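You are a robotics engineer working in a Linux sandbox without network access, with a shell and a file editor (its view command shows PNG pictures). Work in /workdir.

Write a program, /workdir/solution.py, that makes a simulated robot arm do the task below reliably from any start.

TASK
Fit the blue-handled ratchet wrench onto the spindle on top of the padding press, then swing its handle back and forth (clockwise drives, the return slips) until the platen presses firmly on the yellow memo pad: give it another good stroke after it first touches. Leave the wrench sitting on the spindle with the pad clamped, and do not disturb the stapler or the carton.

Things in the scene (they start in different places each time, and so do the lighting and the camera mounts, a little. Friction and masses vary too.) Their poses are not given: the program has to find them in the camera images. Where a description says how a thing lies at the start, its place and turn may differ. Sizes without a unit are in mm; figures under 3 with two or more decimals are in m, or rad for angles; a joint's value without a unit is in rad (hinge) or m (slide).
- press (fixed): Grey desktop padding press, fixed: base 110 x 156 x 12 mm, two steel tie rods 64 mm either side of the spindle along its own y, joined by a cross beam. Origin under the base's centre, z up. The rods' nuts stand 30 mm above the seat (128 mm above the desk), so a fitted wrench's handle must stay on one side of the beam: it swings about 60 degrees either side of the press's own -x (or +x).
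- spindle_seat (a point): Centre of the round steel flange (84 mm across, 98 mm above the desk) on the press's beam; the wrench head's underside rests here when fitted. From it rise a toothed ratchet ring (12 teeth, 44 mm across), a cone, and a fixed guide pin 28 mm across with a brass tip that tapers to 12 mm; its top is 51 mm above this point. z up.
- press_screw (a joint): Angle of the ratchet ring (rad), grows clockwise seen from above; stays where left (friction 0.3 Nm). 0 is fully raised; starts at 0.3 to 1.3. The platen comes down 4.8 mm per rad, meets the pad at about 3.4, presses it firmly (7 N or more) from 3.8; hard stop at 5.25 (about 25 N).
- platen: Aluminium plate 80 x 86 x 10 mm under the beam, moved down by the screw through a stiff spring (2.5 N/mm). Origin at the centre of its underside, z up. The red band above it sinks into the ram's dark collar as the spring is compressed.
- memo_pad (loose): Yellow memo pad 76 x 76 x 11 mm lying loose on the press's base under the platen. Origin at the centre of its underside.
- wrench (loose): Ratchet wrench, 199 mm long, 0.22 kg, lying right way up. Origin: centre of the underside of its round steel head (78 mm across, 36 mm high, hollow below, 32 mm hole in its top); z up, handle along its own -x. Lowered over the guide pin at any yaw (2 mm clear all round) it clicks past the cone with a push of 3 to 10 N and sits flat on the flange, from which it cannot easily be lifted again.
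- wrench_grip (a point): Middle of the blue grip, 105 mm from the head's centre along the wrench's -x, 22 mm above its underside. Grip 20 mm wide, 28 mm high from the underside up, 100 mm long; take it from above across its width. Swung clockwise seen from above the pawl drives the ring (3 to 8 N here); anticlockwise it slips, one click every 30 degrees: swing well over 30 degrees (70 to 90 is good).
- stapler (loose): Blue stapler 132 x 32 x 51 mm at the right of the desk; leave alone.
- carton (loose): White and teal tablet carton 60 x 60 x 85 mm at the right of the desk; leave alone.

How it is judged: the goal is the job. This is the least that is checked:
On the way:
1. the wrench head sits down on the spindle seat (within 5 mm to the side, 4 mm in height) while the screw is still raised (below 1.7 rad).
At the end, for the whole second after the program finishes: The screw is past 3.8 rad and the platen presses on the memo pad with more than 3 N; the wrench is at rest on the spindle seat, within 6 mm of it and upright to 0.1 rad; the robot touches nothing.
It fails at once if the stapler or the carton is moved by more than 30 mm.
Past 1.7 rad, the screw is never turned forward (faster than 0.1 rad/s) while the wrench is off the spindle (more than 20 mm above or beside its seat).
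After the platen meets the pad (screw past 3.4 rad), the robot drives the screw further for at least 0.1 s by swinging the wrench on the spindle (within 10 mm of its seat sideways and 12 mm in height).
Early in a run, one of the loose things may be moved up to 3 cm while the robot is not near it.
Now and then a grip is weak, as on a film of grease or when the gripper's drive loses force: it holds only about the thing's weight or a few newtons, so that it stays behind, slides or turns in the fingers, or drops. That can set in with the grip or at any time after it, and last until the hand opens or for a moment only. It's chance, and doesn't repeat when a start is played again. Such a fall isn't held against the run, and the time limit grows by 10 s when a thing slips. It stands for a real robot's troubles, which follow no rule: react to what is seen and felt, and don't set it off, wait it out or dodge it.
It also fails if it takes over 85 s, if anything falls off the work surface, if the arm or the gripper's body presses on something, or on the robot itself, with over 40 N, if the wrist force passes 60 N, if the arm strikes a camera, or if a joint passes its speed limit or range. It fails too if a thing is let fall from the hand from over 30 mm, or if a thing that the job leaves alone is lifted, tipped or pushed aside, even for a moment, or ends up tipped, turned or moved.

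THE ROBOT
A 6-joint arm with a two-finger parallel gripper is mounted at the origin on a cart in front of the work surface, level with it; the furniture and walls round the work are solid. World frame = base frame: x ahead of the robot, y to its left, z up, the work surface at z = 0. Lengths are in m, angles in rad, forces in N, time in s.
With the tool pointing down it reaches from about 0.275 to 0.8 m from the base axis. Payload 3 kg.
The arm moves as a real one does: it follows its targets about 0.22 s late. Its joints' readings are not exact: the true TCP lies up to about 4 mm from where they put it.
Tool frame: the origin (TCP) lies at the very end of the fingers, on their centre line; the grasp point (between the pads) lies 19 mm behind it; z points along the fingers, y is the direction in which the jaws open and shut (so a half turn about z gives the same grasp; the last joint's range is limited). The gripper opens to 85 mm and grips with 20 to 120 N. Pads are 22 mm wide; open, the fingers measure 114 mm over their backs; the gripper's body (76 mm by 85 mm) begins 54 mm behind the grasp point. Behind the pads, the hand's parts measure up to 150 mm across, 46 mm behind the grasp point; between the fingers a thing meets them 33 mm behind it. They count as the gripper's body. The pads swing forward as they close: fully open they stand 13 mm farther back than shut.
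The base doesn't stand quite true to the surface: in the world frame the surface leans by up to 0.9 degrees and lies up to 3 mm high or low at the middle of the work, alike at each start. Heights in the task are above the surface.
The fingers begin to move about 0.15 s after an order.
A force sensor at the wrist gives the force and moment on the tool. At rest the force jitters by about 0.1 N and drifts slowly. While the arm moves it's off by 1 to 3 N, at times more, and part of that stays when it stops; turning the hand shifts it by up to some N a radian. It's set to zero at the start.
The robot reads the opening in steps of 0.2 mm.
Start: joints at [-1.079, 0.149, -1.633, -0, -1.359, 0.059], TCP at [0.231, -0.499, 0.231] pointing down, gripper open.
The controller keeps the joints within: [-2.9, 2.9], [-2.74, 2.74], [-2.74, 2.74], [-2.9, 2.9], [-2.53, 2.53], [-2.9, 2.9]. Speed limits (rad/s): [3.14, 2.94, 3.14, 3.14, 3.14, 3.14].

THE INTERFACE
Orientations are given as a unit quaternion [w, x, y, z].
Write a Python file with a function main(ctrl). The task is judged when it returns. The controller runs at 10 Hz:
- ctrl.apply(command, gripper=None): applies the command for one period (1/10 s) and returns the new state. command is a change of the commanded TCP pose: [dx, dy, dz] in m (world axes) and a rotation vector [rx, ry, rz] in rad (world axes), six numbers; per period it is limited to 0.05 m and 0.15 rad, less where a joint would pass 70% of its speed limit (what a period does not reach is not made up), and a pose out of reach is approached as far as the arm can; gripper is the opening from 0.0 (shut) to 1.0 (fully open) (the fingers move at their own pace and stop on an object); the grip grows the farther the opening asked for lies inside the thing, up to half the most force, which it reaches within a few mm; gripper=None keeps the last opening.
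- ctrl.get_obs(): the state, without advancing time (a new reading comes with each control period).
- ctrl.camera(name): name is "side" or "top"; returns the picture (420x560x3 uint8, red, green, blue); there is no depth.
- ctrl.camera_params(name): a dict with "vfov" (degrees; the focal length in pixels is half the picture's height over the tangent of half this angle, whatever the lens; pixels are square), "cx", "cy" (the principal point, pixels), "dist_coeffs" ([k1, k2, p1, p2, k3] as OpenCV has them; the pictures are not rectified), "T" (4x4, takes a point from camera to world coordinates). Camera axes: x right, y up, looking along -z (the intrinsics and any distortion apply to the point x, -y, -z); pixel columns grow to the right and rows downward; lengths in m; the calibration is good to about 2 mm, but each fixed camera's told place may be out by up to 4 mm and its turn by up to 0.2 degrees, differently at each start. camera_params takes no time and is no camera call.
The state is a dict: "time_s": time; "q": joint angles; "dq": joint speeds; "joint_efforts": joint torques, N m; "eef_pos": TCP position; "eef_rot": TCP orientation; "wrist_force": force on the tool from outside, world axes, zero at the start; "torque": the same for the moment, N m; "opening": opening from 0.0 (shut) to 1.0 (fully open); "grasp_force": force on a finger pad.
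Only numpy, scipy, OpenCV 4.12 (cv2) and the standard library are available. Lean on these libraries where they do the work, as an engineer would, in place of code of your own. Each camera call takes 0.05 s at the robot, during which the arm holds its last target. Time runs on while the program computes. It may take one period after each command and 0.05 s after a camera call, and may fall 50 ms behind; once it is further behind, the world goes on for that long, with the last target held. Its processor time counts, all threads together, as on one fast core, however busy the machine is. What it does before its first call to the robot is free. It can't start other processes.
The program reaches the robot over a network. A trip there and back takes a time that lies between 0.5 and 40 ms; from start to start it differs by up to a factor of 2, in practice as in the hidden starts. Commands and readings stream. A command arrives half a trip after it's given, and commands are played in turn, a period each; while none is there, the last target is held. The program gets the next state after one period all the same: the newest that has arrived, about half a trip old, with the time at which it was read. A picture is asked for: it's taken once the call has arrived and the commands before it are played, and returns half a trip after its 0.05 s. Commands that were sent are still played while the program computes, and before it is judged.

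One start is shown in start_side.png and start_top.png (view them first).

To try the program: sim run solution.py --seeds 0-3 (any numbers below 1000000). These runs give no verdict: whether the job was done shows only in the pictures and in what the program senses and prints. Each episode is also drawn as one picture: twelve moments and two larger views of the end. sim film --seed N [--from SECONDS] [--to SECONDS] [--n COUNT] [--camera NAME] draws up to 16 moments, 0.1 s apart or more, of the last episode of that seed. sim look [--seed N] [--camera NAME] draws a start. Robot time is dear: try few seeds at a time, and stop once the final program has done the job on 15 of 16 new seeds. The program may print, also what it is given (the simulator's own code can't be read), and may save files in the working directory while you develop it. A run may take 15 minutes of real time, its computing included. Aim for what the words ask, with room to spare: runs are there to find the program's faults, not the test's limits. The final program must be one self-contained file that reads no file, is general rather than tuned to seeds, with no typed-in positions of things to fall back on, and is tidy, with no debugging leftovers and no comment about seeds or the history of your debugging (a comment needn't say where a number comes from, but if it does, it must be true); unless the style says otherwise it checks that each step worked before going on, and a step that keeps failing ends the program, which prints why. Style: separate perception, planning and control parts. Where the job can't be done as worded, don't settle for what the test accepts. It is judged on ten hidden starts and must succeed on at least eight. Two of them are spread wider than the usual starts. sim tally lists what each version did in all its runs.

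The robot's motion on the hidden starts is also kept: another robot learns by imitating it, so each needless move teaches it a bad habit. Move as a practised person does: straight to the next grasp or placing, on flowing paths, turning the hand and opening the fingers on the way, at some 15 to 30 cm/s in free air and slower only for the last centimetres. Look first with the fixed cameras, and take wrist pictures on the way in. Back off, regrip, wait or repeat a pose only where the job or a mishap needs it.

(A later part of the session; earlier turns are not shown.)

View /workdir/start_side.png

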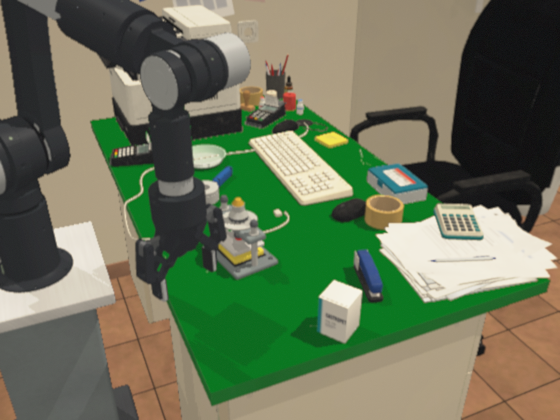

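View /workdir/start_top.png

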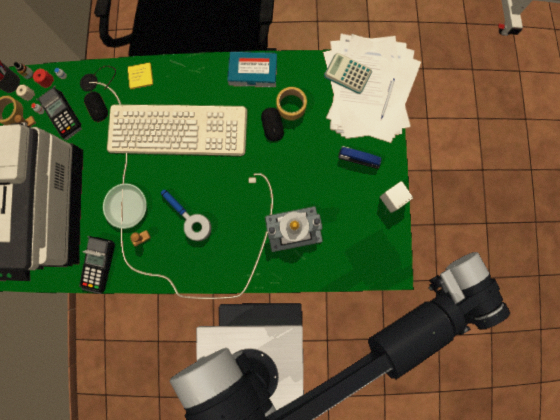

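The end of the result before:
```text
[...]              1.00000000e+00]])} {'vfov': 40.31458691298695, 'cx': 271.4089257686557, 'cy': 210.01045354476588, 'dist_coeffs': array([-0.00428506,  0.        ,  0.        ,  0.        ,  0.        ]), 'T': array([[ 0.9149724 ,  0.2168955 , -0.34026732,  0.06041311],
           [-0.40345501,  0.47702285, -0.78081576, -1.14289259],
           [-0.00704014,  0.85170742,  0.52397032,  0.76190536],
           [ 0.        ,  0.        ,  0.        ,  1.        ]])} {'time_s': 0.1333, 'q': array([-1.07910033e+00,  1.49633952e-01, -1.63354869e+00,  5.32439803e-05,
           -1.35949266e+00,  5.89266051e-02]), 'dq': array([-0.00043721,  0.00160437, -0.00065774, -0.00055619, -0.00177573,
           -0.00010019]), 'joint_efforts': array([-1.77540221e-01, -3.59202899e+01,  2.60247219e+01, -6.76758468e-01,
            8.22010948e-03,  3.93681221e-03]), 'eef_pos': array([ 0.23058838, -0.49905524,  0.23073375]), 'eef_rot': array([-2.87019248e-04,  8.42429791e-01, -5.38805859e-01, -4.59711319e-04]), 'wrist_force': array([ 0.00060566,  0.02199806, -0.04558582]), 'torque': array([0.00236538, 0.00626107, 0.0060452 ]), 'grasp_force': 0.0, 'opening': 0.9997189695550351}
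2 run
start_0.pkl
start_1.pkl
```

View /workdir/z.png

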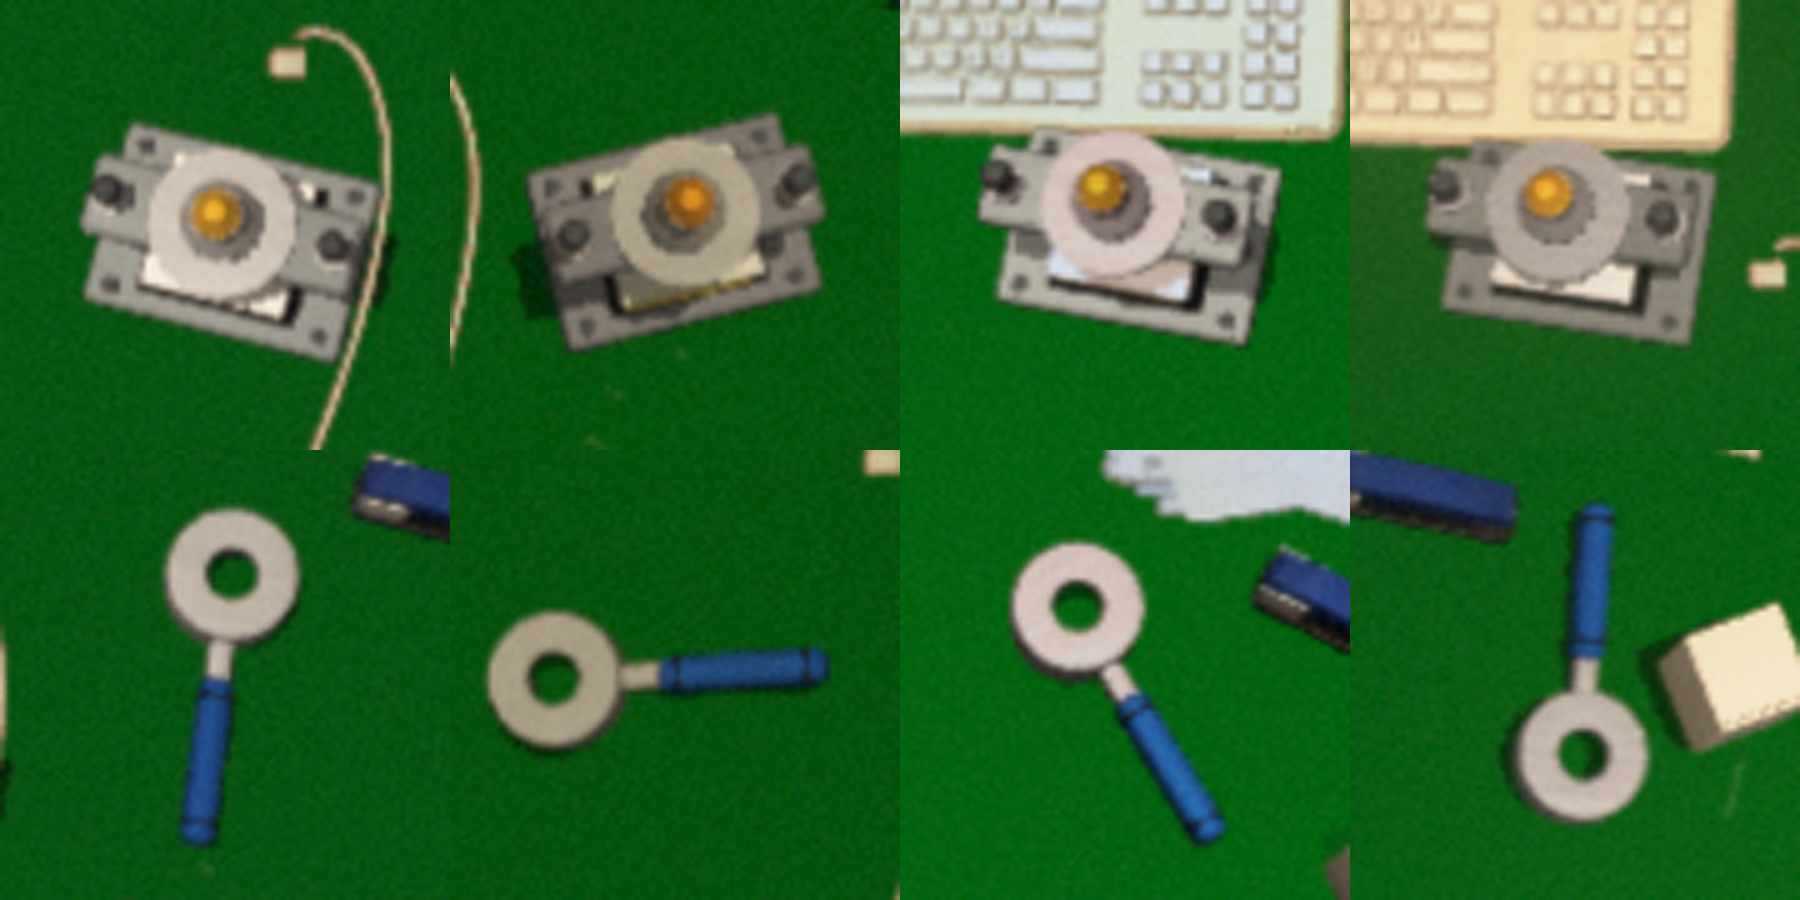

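```bash
cd /workdir; time (for s in $(seq 24 119); do for c in top; do p=$(sim look --seed $s --camera $c | awk '{print $2}'); mv $p looks/${c}_$s.png; done; done)
python3 -c "
import cv2,numpy as np
ims=[cv2.imread(f'looks/top_{s}.png')[120:310,130:440] for s in range(12,66)]
for i,im in enumerate(ims): cv2.putText(im,str(i+12),(2,185),0,.5,(255,255,255))
cv2.imwrite(f'm_top.png',np.vstack([np.hstack(ims[i*6:i*6+6]) for i in range(9)]))
ims=[cv2.imread(f'looks/top_{s}.png')[120:310,130:440] for s in range(66,120)]
for i,im in enumerate(ims): cv2.putText(im,str(i+66),(2,185),0,.5,(255,255,255))
cv2.imwrite(f'm_top2.png',np.vstack([np.hstack(ims[i*6:i*6+6]) for i in range(9)]))
"; sim tally
```

View /workdir/m_top.png

View /workdir/m_top2.png

```text
version 1, probe0.py: 2 runs, on seeds 0-1; peak wrist force 0 N, highest fall 0 mm, largest shift of a thing to be left alone 0 mm
The program as it stands hasn't run.

real	3m17.468s
user	0m2.924s
sys	0m0.769s
```

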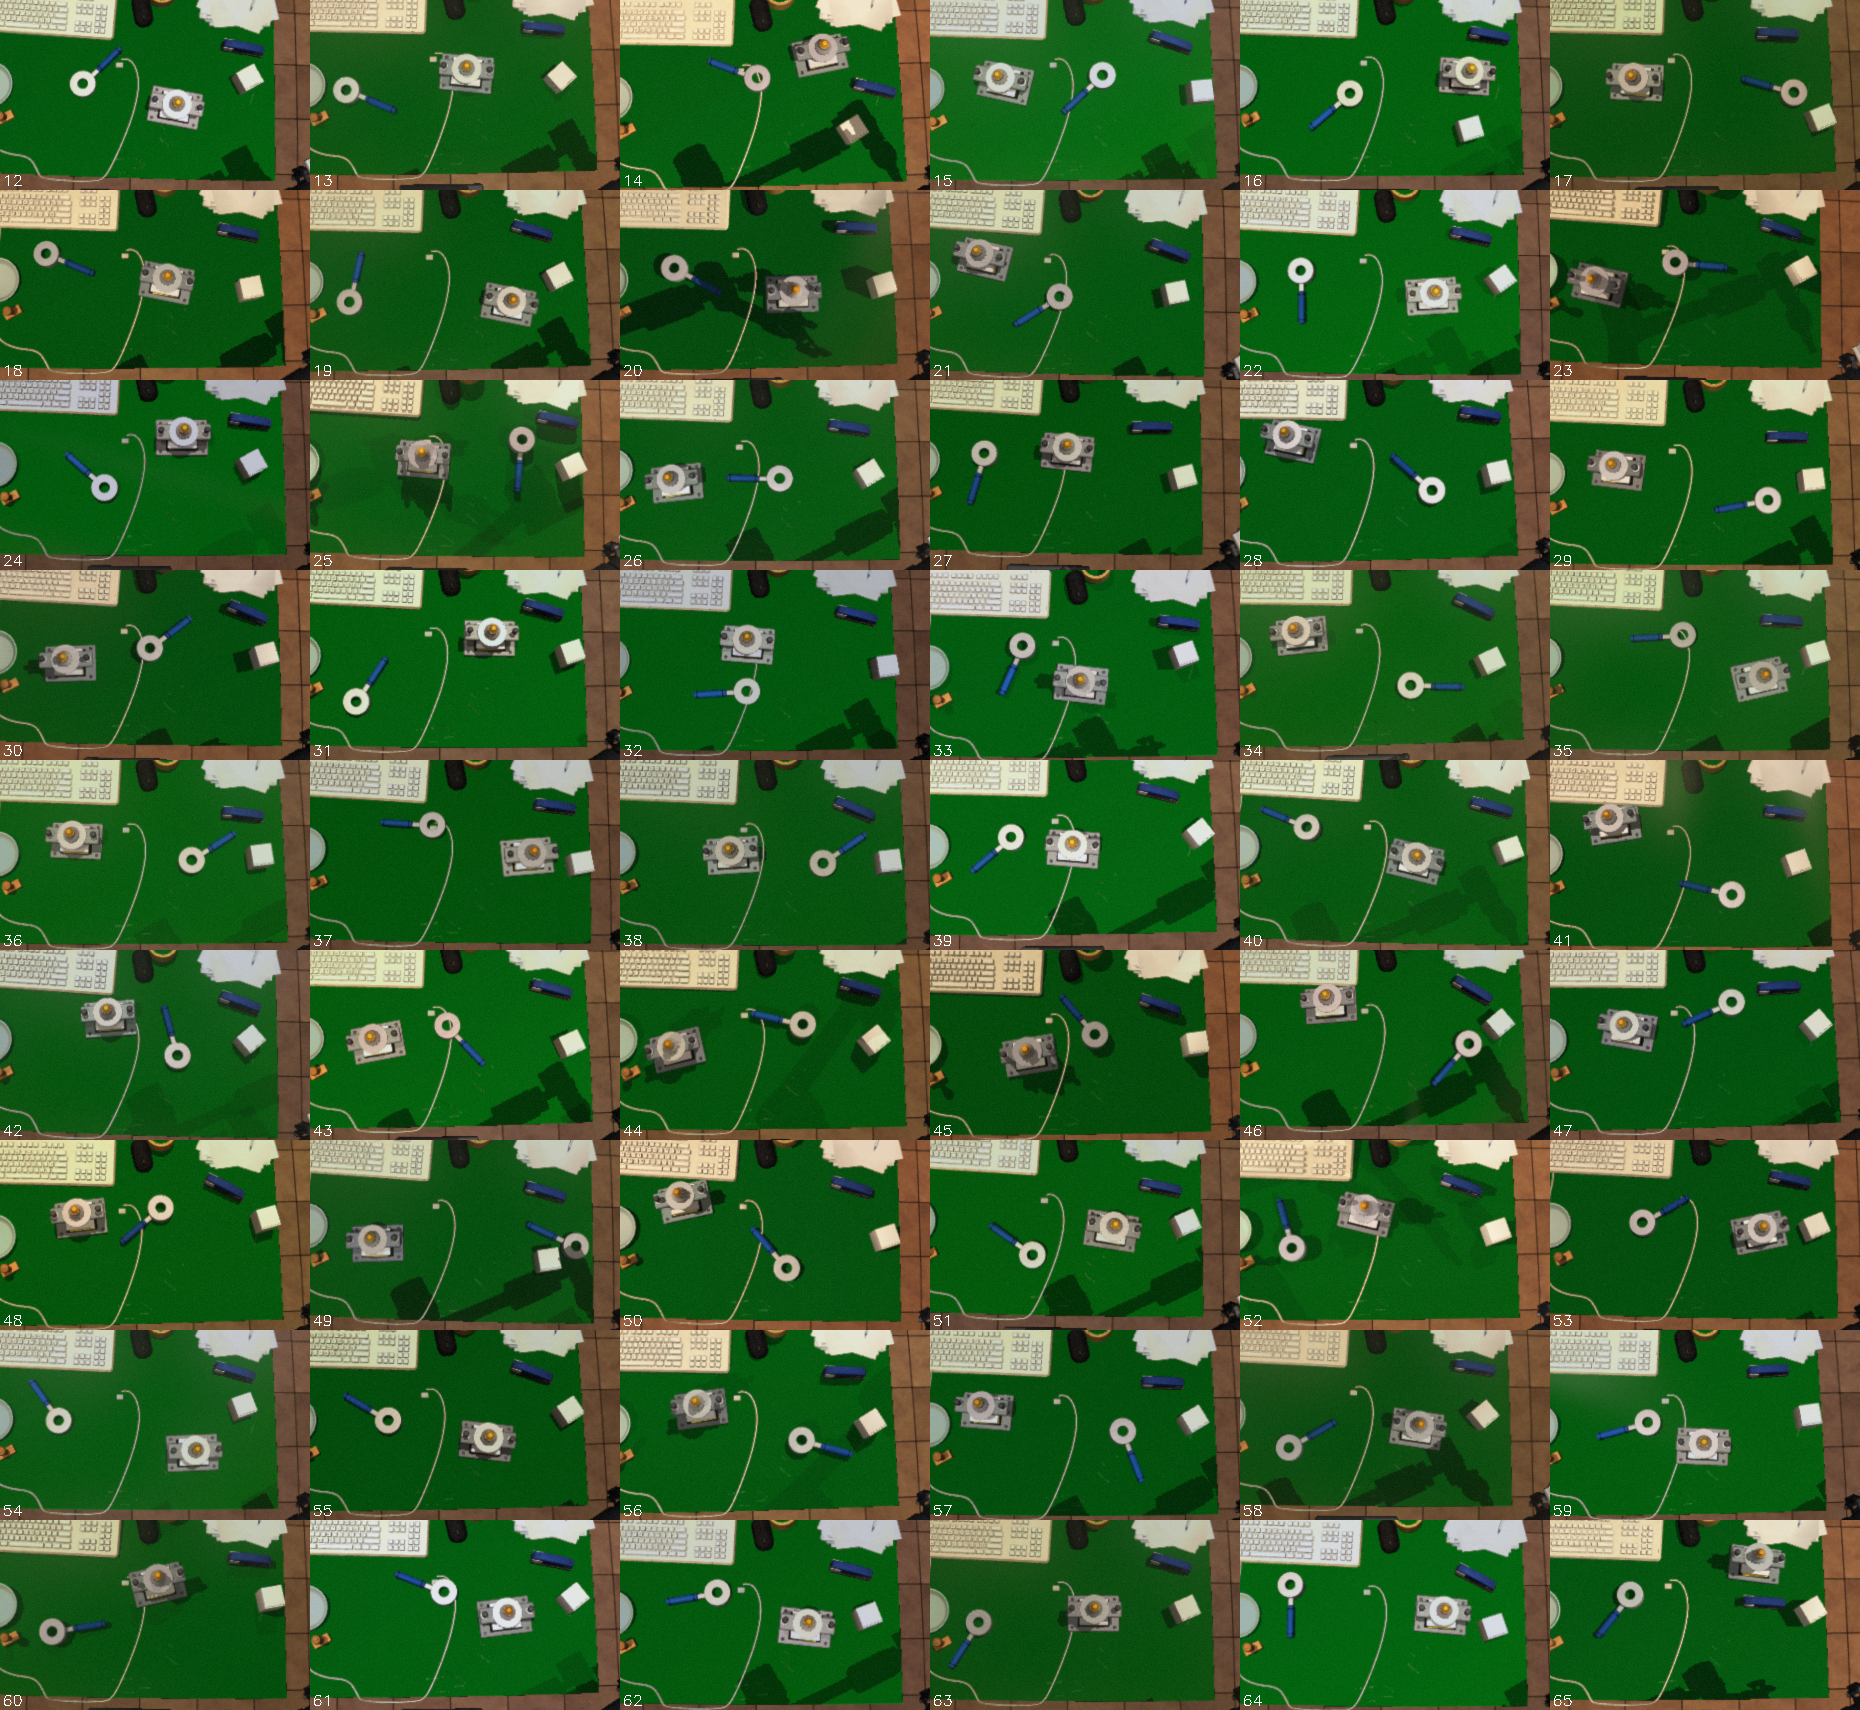

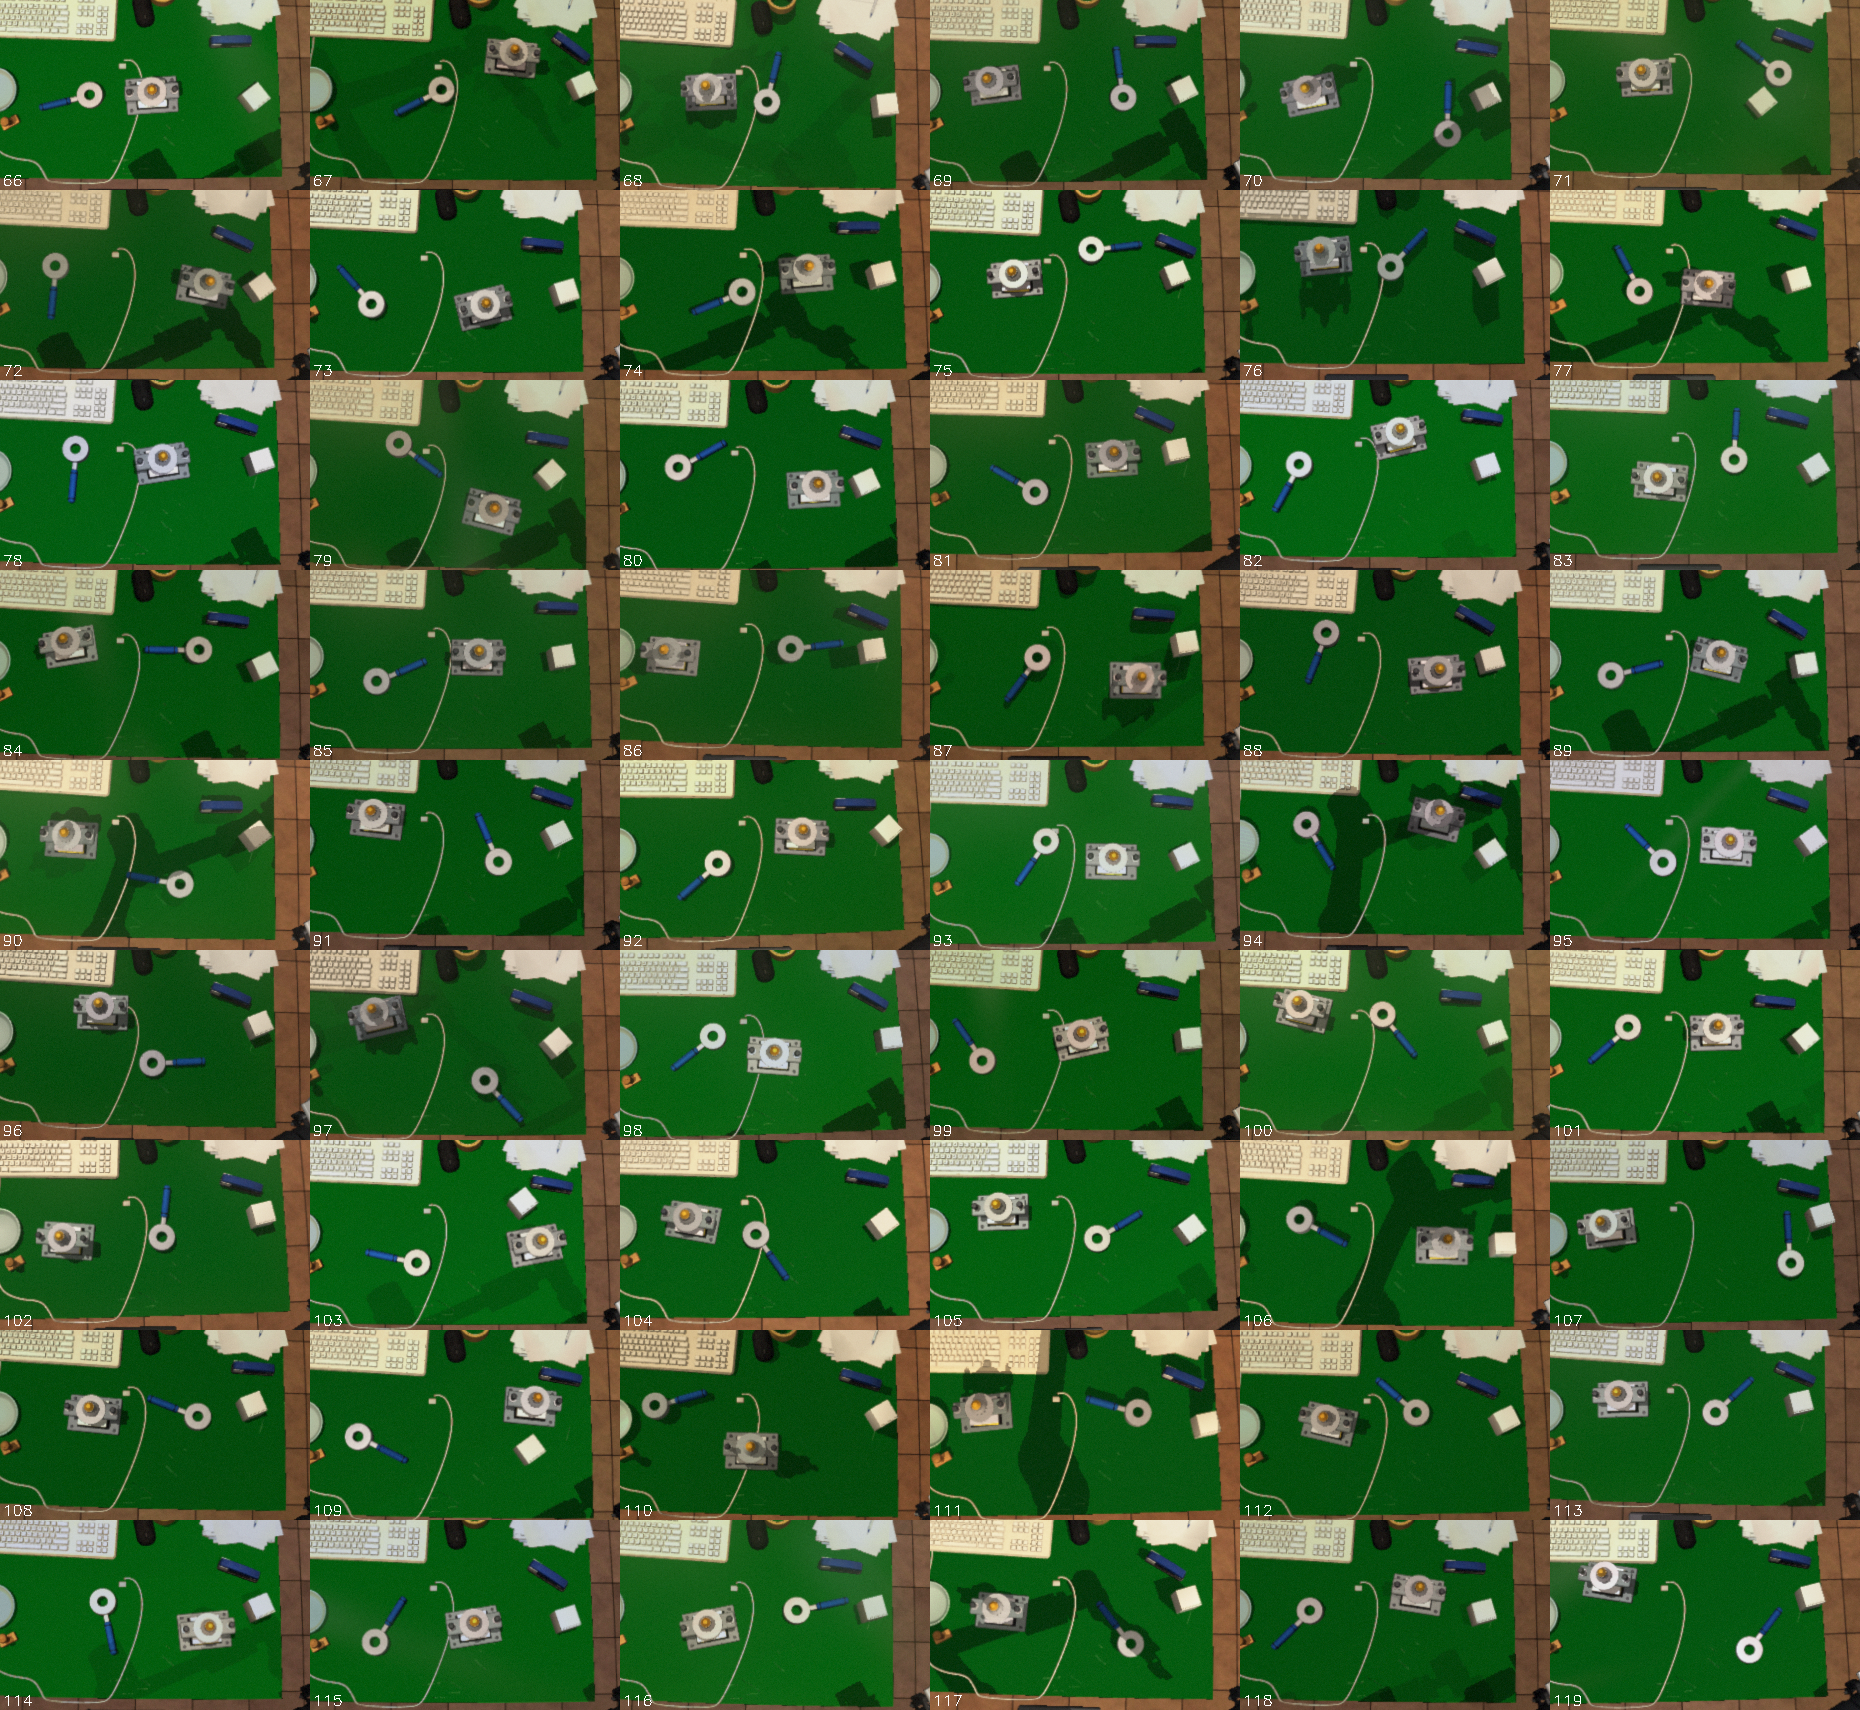

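```bash
cd /workdir; cat > perc.py <<'E'
import cv2
import numpy as np
from scipy import ndimage, optimize

HEAD_R, HOLE_R, HEAD_H = 0.039, 0.016, 0.036
GRIP_FROM, GRIP_TO, GRIP_W, GRIP_Z = 0.055, 0.160, 0.020, 0.022
SEAT_Z, FLANGE_R, PIN_R, PIN_TOP = 0.098, 0.042, 0.014, 0.149
BRASS_Z = 0.139
NUT_Y, NUT_Z = 0.064, 0.126

def unit(a):
    return np.stack([np.cos(a), np.sin(a)], -1)

def wrap(a):
    return (a + np.pi) % (2*np.pi) - np.pi

def at_height(xy, z):
    xy = np.asarray(xy, float)
    return np.concatenate([xy, np.broadcast_to(z, xy.shape[:-1])[..., None]], -1)

class View:
    def __init__(self, image, params):
        self.rgb = image.astype(np.float32)
        self.T = np.asarray(params['T'], float)
        self.f = image.shape[0] / 2 / np.tan(np.radians(params['vfov']) / 2)
        self.c = np.array([params['cx'], params['cy']])
        self.dist = np.asarray(params['dist_coeffs'], float)
    def project(self, p):
        q = (p - self.T[:3, 3]) @ self.T[:3, :3]
        x, y = q[..., 0] / -q[..., 2], q[..., 1] / q[..., 2]
        k1, k2, p1, p2, k3 = self.dist
        r2 = x*x + y*y
        k = 1 + r2*(k1 + r2*(k2 + r2*k3))
        return np.stack([x*k + 2*p1*x*y + p2*(r2+2*x*x), y*k + p1*(r2+2*y*y) + 2*p2*x*y], -1) * self.f + self.c
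    def colours(self, p):
        uv = self.project(p).astype(np.float32)
        flat = uv.reshape(-1, uv.shape[-2], 2)
        return cv2.remap(self.rgb, flat, None, cv2.INTER_LINEAR).reshape(*uv.shape[:-1], 3)

def ramp(v, lo, hi):
    return np.clip((v - lo) / (hi - lo), 0, 1)
def green(c):
    return ramp((c[..., 1] - np.maximum(c[..., 0], c[..., 2])) / (c[..., 1] + 5), 0.15, 0.45)
def blue(c):
    return ramp((c[..., 2] - np.maximum(c[..., 0], 0.7*c[..., 1])) / (c[..., 2] + 15), 0.15, 0.45)
def brass(c):
    return ramp((np.minimum(c[..., 0], 1.5*c[..., 1]) - c[..., 2]) / (c[..., 0] + 15), 0.35, 0.6) * (c[..., 0] > c[..., 1])
def grey(c):
    hi = c.max(-1)
    return ramp(c.min(-1) / (hi + 5), 0.35, 0.6) * ramp(hi, 30, 55)

def grid(xs, ys):
    return np.stack(np.meshgrid(xs, ys, indexing='ij'), -1)
STEP = 0.003
AREA = grid(np.arange(0.22, 0.85, STEP), np.arange(-0.58, 0.5, STEP))

def ring_mean(m, r0, r1):
    n = int(r1 / STEP) + 1
    r = np.linalg.norm(grid(np.arange(-n, n+1), np.arange(-n, n+1)), axis=-1) * STEP
    k = ((r >= r0) & (r <= r1)).astype(np.float32)
    return cv2.filter2D(m.astype(np.float32), -1, k / k.sum())

def peaks(score, n):
    idx = np.argwhere((score == ndimage.maximum_filter(score, 9)) & (score > 0.05))
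    idx = idx[np.argsort(-score[tuple(idx.T)])[:n]]
    return [(AREA[i, j], score[i, j]) for i, j in idx]

def rim_score(view, centres, radii):
    d = unit(np.linspace(0, 2*np.pi, 40, endpoint=False))
    tot = 0
    for r in radii:
        a = view.colours(centres[..., None, :] + at_height((r - 0.002) * d, 0))
        b = view.colours(centres[..., None, :] + at_height((r + 0.002) * d, 0))
        tot = tot + (np.linalg.norm(a - b, axis=-1) / (np.linalg.norm(a + b, axis=-1) + 60)).mean(-1)
    return tot / len(radii)

def best_on_grid(score, xy, span):
    for s in (span, span / 6):
        g = xy + grid(*[np.linspace(-s, s, 13)] * 2)
        v = score(g)
        xy = g[np.unravel_index(v.argmax(), v.shape)]
    return xy, v.max()

def head_score(view, xy, z):
    d = unit(np.linspace(0, 2*np.pi, 40, endpoint=False))
    tot = 0
    for r, s in ((HEAD_R, 1), (HOLE_R, -1)):
        a = view.colours(at_height(xy[..., None, :] + (r - s*0.002) * d, z))[..., 0]
        b = view.colours(at_height(xy[..., None, :] + (r + s*0.002) * d, z))[..., 0]
        tot = tot + ((a - b) / (a + 30)).mean(-1)
    return tot / 2

def handle_score(view, xy, yaws, z):
    u = unit(yaws)[:, None, :]
    n = unit(yaws + np.pi/2)[:, None, :]
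    s = np.linspace(0.065, 0.150, 18)[:, None]
    def b(o): return blue(view.colours(at_height(xy + s*u + o*n, z))).mean(-1)
    return (b(-0.007) + b(0) + b(0.007)) / 3 - (b(-0.014) + b(0.014)) / 2

def find_wrench(view):
    c = view.colours(at_height(AREA, HEAD_H))
    g = grey(c)
    score = ring_mean(g, 0.020, 0.035) - 0.5*ring_mean(g, 0, 0.012) - 0.5*ring_mean(g, 0.046, 0.054)
    best = None
    yaws = np.radians(np.arange(0, 360, 3.))
    for xy, s in peaks(score, 6):
        h = handle_score(view, xy, yaws, GRIP_Z)
        if best is None or s*h.max() > best[0]:
            best = s*h.max(), xy, yaws[h.argmax()], s, h.max()
    _, xy, yaw, s, h = best
    xy, hs = best_on_grid(lambda g: head_score(view, g, HEAD_H), xy, 0.008)
    yaws = yaw + np.radians(np.linspace(-8, 8, 65))
    hh = handle_score(view, xy, yaws, GRIP_Z)
    w = np.maximum(hh - 0.7*hh.max(), 0)
    return xy, float(w @ yaws / w.sum()), (s, h, hs)

def find_press(view):
    c = view.colours(at_height(AREA, BRASS_Z))
    score = ring_mean(brass(c), 0, 0.011) * ring_mean(grey(c), 0.020, 0.036)
    (xy, s), (_, s2) = (peaks(score, 2) + [(0, 0)])[:2]
    for _ in range(2):
        g = xy + grid(*[np.linspace(-0.02, 0.02, 41)] * 2)
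        w = brass(view.colours(at_height(g, BRASS_Z)))
        xy = (g * w[..., None]).sum((0, 1)) / w.sum()
    fl, fs = best_on_grid(lambda g: rim_score(view, at_height(g, SEAT_Z), [FLANGE_R]), xy, 0.005)
    yaws = np.radians(np.arange(-90, 90, 1.))
    d = unit(np.linspace(0, 2*np.pi, 12, endpoint=False))
    tot = 0
    for side in (-1, 1):
        nut = (xy + side*NUT_Y*unit(yaws + np.pi/2))[:, None, :]
        inner = view.colours(at_height(nut + 0.004*d, NUT_Z))
        outer = view.colours(at_height(nut + 0.013*d, NUT_Z))
        i, o = inner.mean((1, 2)), outer.mean((1, 2))
        tot = tot + (o - i) / (o + i) * (1 - green(inner).mean(-1)) * (1 - green(outer).mean(-1))
    return xy, yaws[tot.argmax()], (s, s2, tot.max(), *(fl - xy)*1e3)
E
cat > t_perc.py <<'E'
from perc import *
import pickle,time
P=pickle.load(open('data/start_0.pkl','rb'))['top'][1]
tiles=[];R=[]
for s in range(120):
    im=cv2.imread(f'looks/top_{s}.png'); v=View(im[...,::-1],P)
    t=time.time(); w,wy,ws=find_wrench(v); t1=time.time(); p,py,ps=find_press(v); t2=time.time()
    R.append([s,*w,wy,*ws,*p,np.degrees(py),*ps,t1-t,t2-t1])
    K=2
    big=cv2.resize(im,None,fx=K,fy=K,interpolation=cv2.INTER_CUBIC)
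    def dot(P3,col):
        for u in v.project(np.atleast_2d(P3)): cv2.circle(big,tuple(np.round((u+.5)*K-.5).astype(int)),1,col,-1)
    d=unit(np.linspace(0,6.28,12))
    dot(at_height(w+HEAD_R*d,HEAD_H),(0,0,255)); dot(at_height(w+np.linspace(0,.16,6)[:,None]*unit(wy),GRIP_Z),(0,255,255))
    dot(at_height(p+FLANGE_R*d,SEAT_Z),(0,0,255)); dot(at_height(p+np.array([[-1],[1]])*NUT_Y*unit(py+np.pi/2),NUT_Z),(0,255,255))
    a=(v.project(at_height(w+.06*unit(wy),.03))*K).astype(int); b=(v.project(at_height(p,.08))*K).astype(int)
    t=np.hstack([big[a[1]-75:a[1]+75,a[0]-75:a[0]+75],big[b[1]-75:b[1]+75,b[0]-65:b[0]+65]]); cv2.putText(t,str(s),(2,12),0,.45,(255,255,255)); tiles.append(t)
R=np.array(R); np.set_printoptions(precision=3,suppress=True,linewidth=200)
print(R.min(0));print(np.median(R,0));print(R.max(0));print(R.std(0))
for k in range(2): cv2.imwrite(f'z{k}.png',np.vstack([np.hstack(tiles[k*60+i*6:k*60+i*6+6]) for i in range(10)]))
E
python3 t_perc.py
```

View /workdir/z0.png

View /workdir/z1.png

```text
[  0.      0.394  -0.432   0.038   0.75    0.736   0.436   0.407  -0.312 -36.      0.911   0.236   0.257  -0.833  -2.917   0.027   0.016]
[59.5    0.524 -0.019  2.569  0.957  0.94   0.522  0.532 -0.06  -4.     0.976  0.287  0.417  1.389  0.278  0.03   0.019]
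[119.      0.658   0.256   6.25    0.973   1.      0.581   0.669   0.209  61.      1.      0.372   0.616   3.194   3.056   0.043   0.022]
[34.64   0.06   0.171  1.811  0.038  0.073  0.03   0.054  0.164 14.207  0.02   0.032  0.069  0.804  1.121  0.002  0.001]
```

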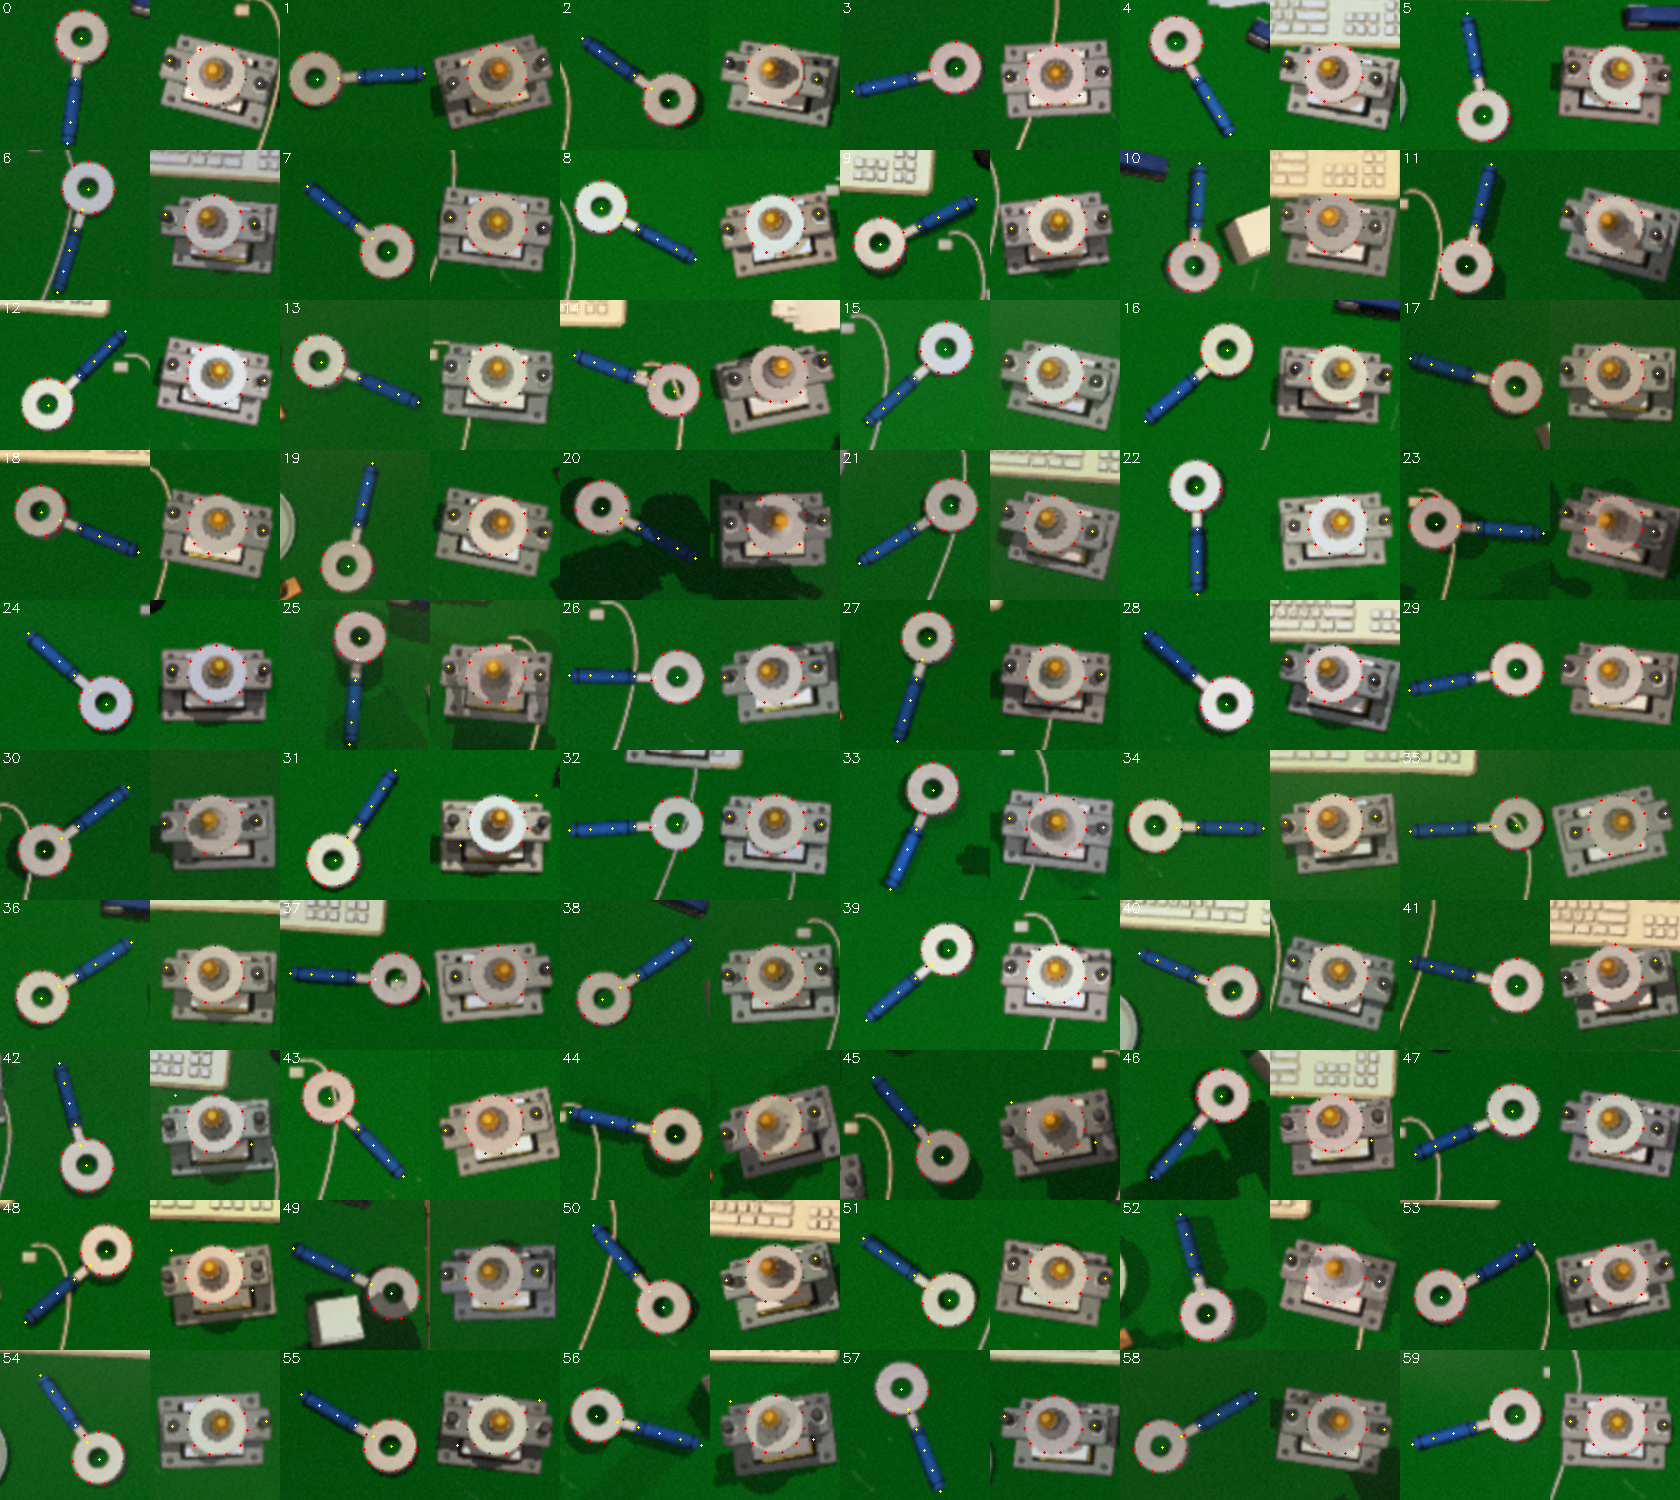

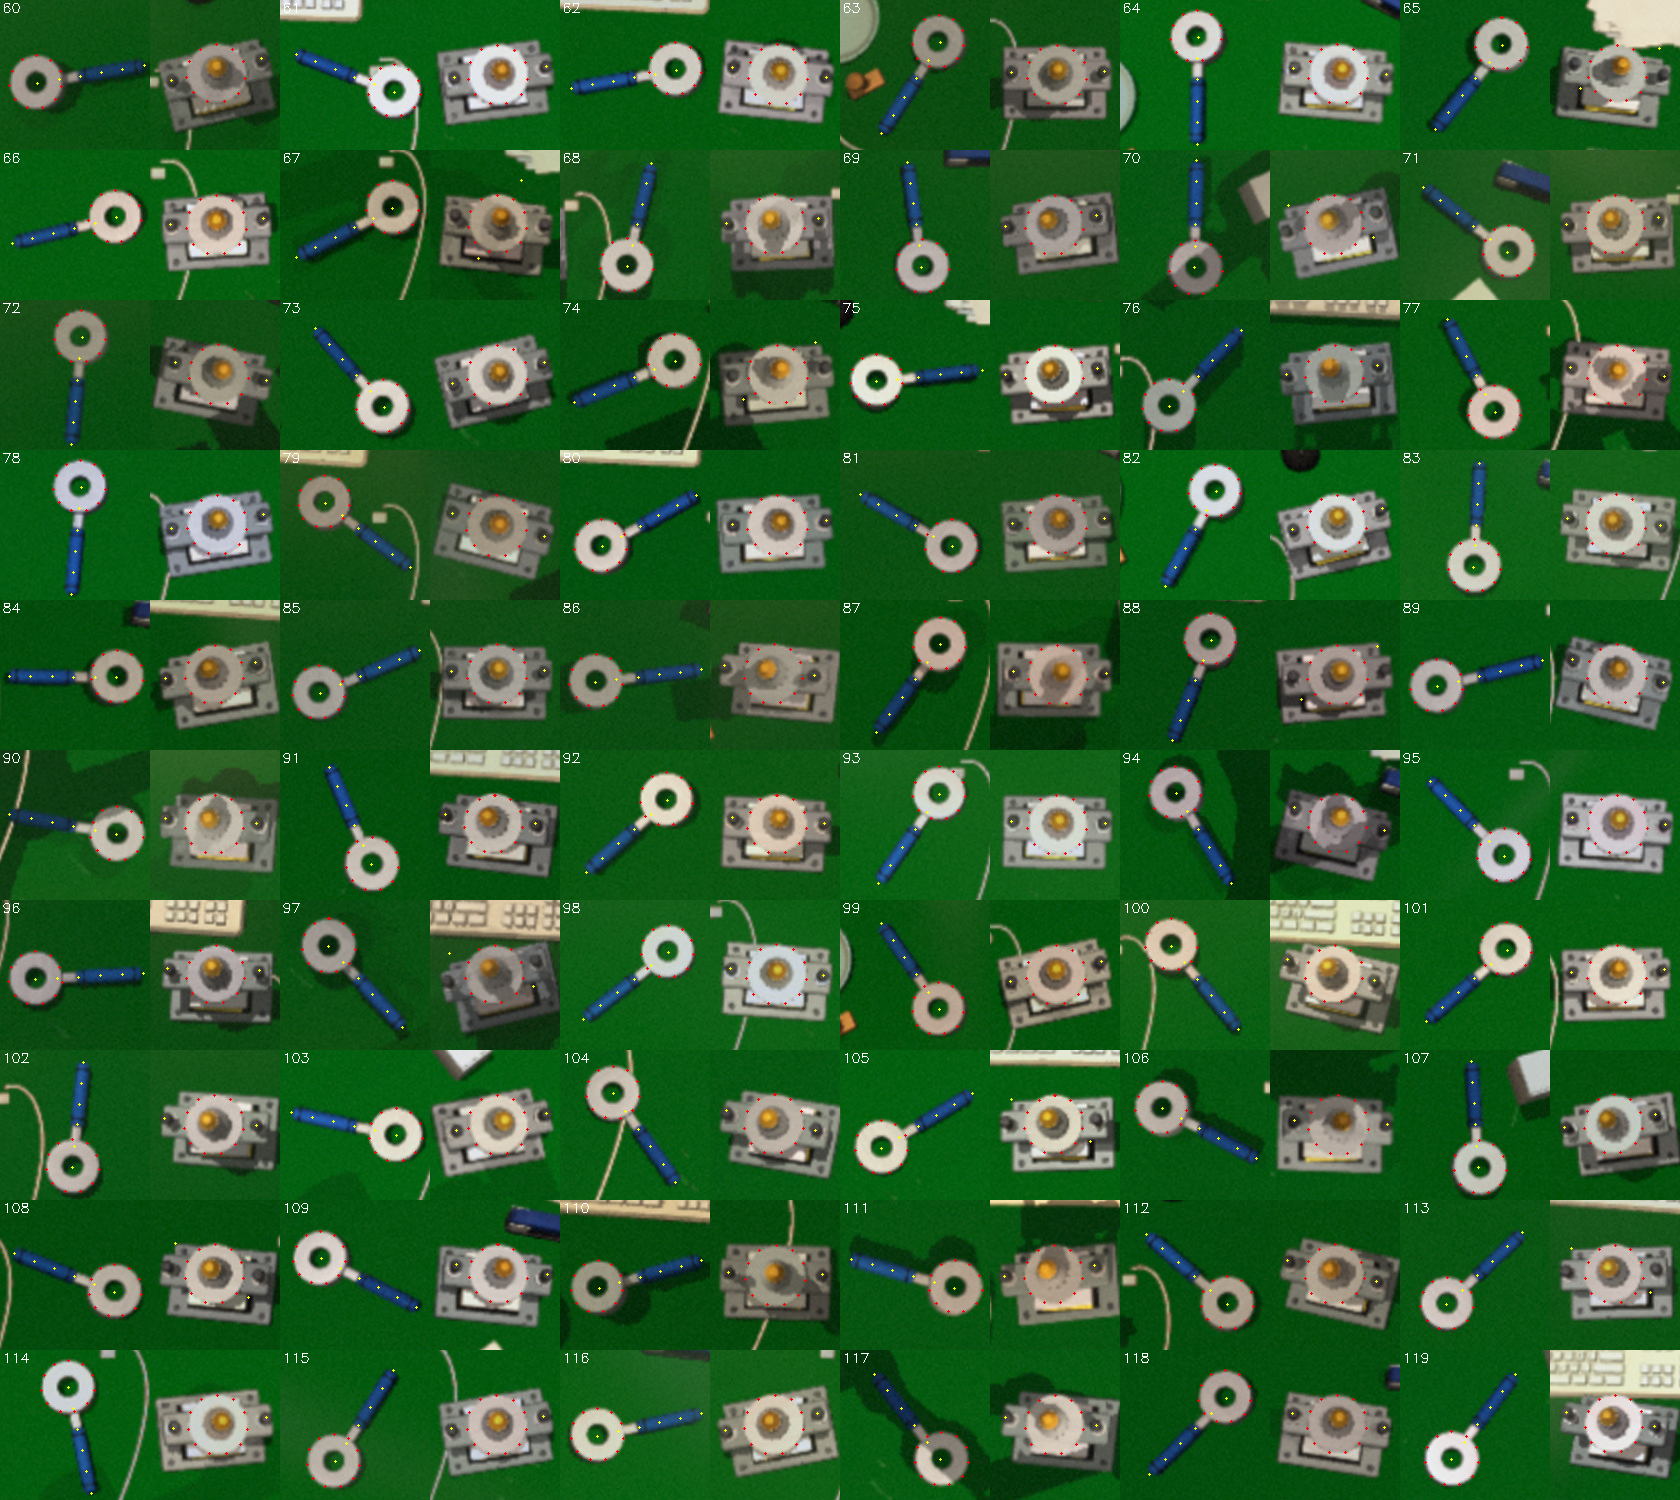

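```bash
cd /workdir; python3 - <<'E'
s=open('perc.py').read()
a=s.index("    yaws = np.radians(np.arange(-90, 90, 1.))")
s=s[:a]+'''    yaws = np.radians(np.arange(-90, 90, 1.))
    def outline(m):
        t = np.linspace(-1, 1, 15)
        a, b = 0.055 + m, 0.078 + m
        p = np.vstack([np.c_[np.full(15, s*a), t*0.074] for s in (-1, 1)] + [np.c_[t*0.051, np.full(15, s*b)] for s in (-1, 1)])
        w = xy + p[:, :1]*unit(yaws)[:, None] + p[:, 1:]*unit(yaws + np.pi/2)[:, None]
        return green(view.colours(at_height(w, 0.010))).mean(-1)
    tot = outline(0.005) - outline(-0.004)
    k = tot.argmax(); dy = wrap(2*(yaws - yaws[k]))/2
    w = np.maximum(tot - 0.85*tot[k], 0)
    return xy, yaws[k] + w @ dy / w.sum(), (s, s2, tot.max(), *(fl - xy)*1e3)
'''
s=s.replace("BRASS_Z = 0.139","BRASS_Z = 0.133")
open('perc.py','w').write(s)
E
python3 t_perc.py
cat > logwrap.py <<'E'

import pickle as _pk, os as _os, time as _tm
class _Log:
    def __init__(s, c): s.c=c; s.steps=[]; s.pics=[]; s.notes=[]
    def apply(s, cmd, gripper=None):
        o=s.c.apply(cmd, gripper=gripper); s.steps.append((np.array(cmd,float),gripper,o)); return o
    def get_obs(s): return s.c.get_obs()
    def camera(s,n):
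        im=s.c.camera(n); s.pics.append((n,len(s.steps),im,s.c.get_obs())); return im
    def camera_params(s,n): return s.c.camera_params(n)
_main=main
def main(ctrl):
    L=_Log(ctrl); globals()['LOG']=L
    try: _main(L)
    finally:
        key=abs(hash(round(float(ctrl.camera_params('top')['T'][0][3]),6)))%100000
        name=f'/workdir/data/run_{int(_tm.time())%100000}_{key}.pkl'
        _pk.dump(dict(steps=L.steps,pics=L.pics,notes=L.notes,params={n:ctrl.camera_params(n) for n in('top','side')}),open(name,'wb'))
        print('log',name)
E
cat > p1.py <<'E'
from scipy.spatial.transform import Rotation as Rot
class Arm:
    def __init__(s,c):
        s.c=c; s.o=c.get_obs(); s.p=np.array(s.o['eef_pos']); q=s.o['eef_rot']; s.yaw=2*np.arctan2(q[2],q[1])
    def step(s,p,yaw,g=None):
        s.o=s.c.apply(np.r_[p-s.p,0,0,yaw-s.yaw],gripper=g); s.p=np.array(p,float); s.yaw=yaw
    def hold(s,n,g=None):
        for _ in range(n): s.step(s.p,s.yaw,g)
    def move(s,p,yaw,g=None,v=.25,pic=0):
        p0,y0=s.p,s.yaw; n=int(np.ceil(10*max(np.linalg.norm(p-p0)/v*1.3,abs(yaw-y0)/1.3*1.57,.3)))
        for i in range(1,n+1):
            u=.5-.5*np.cos(np.pi*i/n); s.step(p0+u*(p-p0),y0+u*(yaw-y0),g)
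            if pic and i%pic==0: s.pics()
    def pics(s): s.c.camera('top'); s.c.camera('side')
    def F(s): return np.array(s.o['wrist_force'])
def main(ctrl):
    def note(*a): LOG.notes.append((len(LOG.steps),a)); print(len(LOG.steps),*a)
    v=View(ctrl.camera('top'),ctrl.camera_params('top')); ctrl.camera('side')
    w,wy,_=find_wrench(v); p,py,_=find_press(v); note('see',w,wy,p,py)
    A=Arm(ctrl); D=0.085
    h0=py+np.pi+np.radians(42)
    turn=wrap(h0-wy)
    opts=[wy+k*np.pi for k in range(-4,4)]
    y=min([y for y in opts if abs(y)<2.3 and abs(y+turn)<2.6 and abs(y+turn-1.5)<2.6],key=lambda y:abs(y-A.yaw))
    g=w+D*unit(wy)
    A.move(np.r_[g,.2],y,.6,pic=5); A.hold(3); A.pics(); note('above')
    A.move(np.r_[g,.015],y,pic=4); A.hold(4); f0=A.F(); A.pics()
    while A.F()[2]-f0[2]<3 and A.p[2]>-.02: A.step(A.p-[0,0,.0007],y)
    A.hold(4); zt=A.o['eef_pos'][2]; note('touch',A.p,A.o['eef_pos'],A.F()-f0,A.o['opening'])
    zg=zt+.008
    A.move(np.r_[g,zg],y); A.hold(3); A.hold(10,0.); note('closed',A.o['opening'],A.o['grasp_force']); A.pics()
    A.move(np.r_[g,.18+zg],y,pic=4); A.hold(3); A.pics(); note('lifted')
    y+=turn
    A.move(np.r_[p+D*unit(h0),.165+zg],y,pic=4); A.hold(5); A.pics(); note('hover'); f0=A.F()
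    c=p.copy(); z=A.p[2]
    for i in range(120):
        f=A.F()-f0
        lat=f[:2]*max(0,1-1/max(np.linalg.norm(f[:2]),1e-6))
        c=c+np.clip(lat*.00008,-.001,.001)
        z-=np.clip((14-f[2])*.00015,-.001,.002)
        A.step(np.r_[c+D*unit(h0),z],y)
        if i%10==0: A.pics()
        if f[2]>12 and z<zg+.103: break
    note('seated',c-p,z-zg,f); A.pics()
    for i in range(8):
        f=A.F()-f0; z+=np.clip((f[2]-2)*.00008,-.001,.001); A.step(np.r_[c+D*unit(h0),z],y)
    h=h0
    for k in range(9):
        note('stroke',k,c-p)
        h1=h0-np.radians(84) if k%2==0 else h0; hs=h; n=18
        for i in range(1,n+1):
            h=hs+(h1-hs)*(.5-.5*np.cos(np.pi*i/n))
            f=A.F()-f0; ha=h0+wrap(2*np.arctan2(A.o['eef_rot'][2],A.o['eef_rot'][1])-y)
            fr=f[:2]@unit(ha); c=c+unit(ha)*np.clip(np.sign(fr)*max(abs(fr)-3,0)*.00004,-.0005,.0005)
            A.step(np.r_[c+D*unit(h),z],y+h-h0)
            ft=f[:2]@unit(ha+np.pi/2)
            if abs(ft)>20: note('stop',ft); break
        A.hold(2); A.pics()
        if abs(ft)>20: A.move(np.r_[c+D*unit(h+.15),z],y+h+.15-h0); break
    A.hold(6,.6); A.move(A.p+[0,0,.1],A.yaw); A.pics()
E
cat perc.py p1.py logwrap.py > probe1.py; sim run probe1.py --seeds 0-1
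```

```text
[  0.      0.394  -0.432   0.038   0.75    0.736   0.436   0.407  -0.313 -14.17    0.899   0.235   0.643  -2.222  -2.361   0.025   0.017]
[59.5    0.524 -0.019  2.569  0.957  0.94   0.522  0.533 -0.06  -1.513  0.978  0.289  0.831  0.347  0.     0.029  0.019]
[119.      0.658   0.256   6.25    0.973   1.      0.581   0.671   0.211  14.425   1.      0.37    0.985   2.222   1.806   0.034   0.022]
[34.64   0.06   0.171  1.811  0.038  0.073  0.03   0.054  0.165  8.289  0.022  0.032  0.065  0.808  0.717  0.001  0.001]
seed 0: ran (43.14 s, 0.06 s of it while the program computed)
  peaks (forces smoothed over 0.04 s; joint_speed as a share of its limit): {'wrist_N': 28.51, 'joint_speed': 0.46}
  printed:
    0 see [ 0.60144444 -0.21144444] 3.0039741522297896 [0.48837356 0.0168389 ] -0.24564862088686962
    25 above
    70 touch [ 0.51724808 -0.19978376 -0.0039    ] [ 0.51740394 -0.20002113 -0.00141872] [-3.94560976  3.23290233 28.21280366] 0.6003747072599531
    86 closed 0.22276346604215455 58.029266595840454
    99 lifted
    115 hover
    163 seated [-0.00613437  0.00039065] 0.08916452108613881 [-3.52205193 -0.75840646 14.3818236 ]
    171 stroke 0 [-0.00613437  0.00039065]
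    191 stroke 1 [-0.00640831  0.0006044 ]
    211 stroke 2 [-0.00669157  0.00086424]
    231 stroke 3 [-0.00670443  0.00105964]
    251 stroke 4 [-0.00671321  0.00129497]
    271 stroke 5 [-0.00669474  0.00138766]
    291 stroke 6 [-0.00673395  0.00149048]
    311 stroke 7 [-0.00666405  0.00150906]
    331 stroke 8 [-0.00674578  0.00160913]
    log /workdir/data/run_24398_78720.pkl
seed 1: stopped at 6.34 s: the force at the wrist passed 60 N (6.34 s, 0.06 s of it while the program computed)
  peaks (forces smoothed over 0.04 s; joint_speed as a share of its limit): {'wrist_N': 62.96, 'joint_speed': 0.23}
  printed:
    0 see [0.46088889 0.18355556] 4.748034277890229 [ 0.49672468 -0.18917182] 0.22523211717570435
    37 above
seed 0 drawn, picture: /workdir/pics/film_4_0.png
seed 1 drawn, picture: /workdir/pics/film_4_1.png
2 run
```

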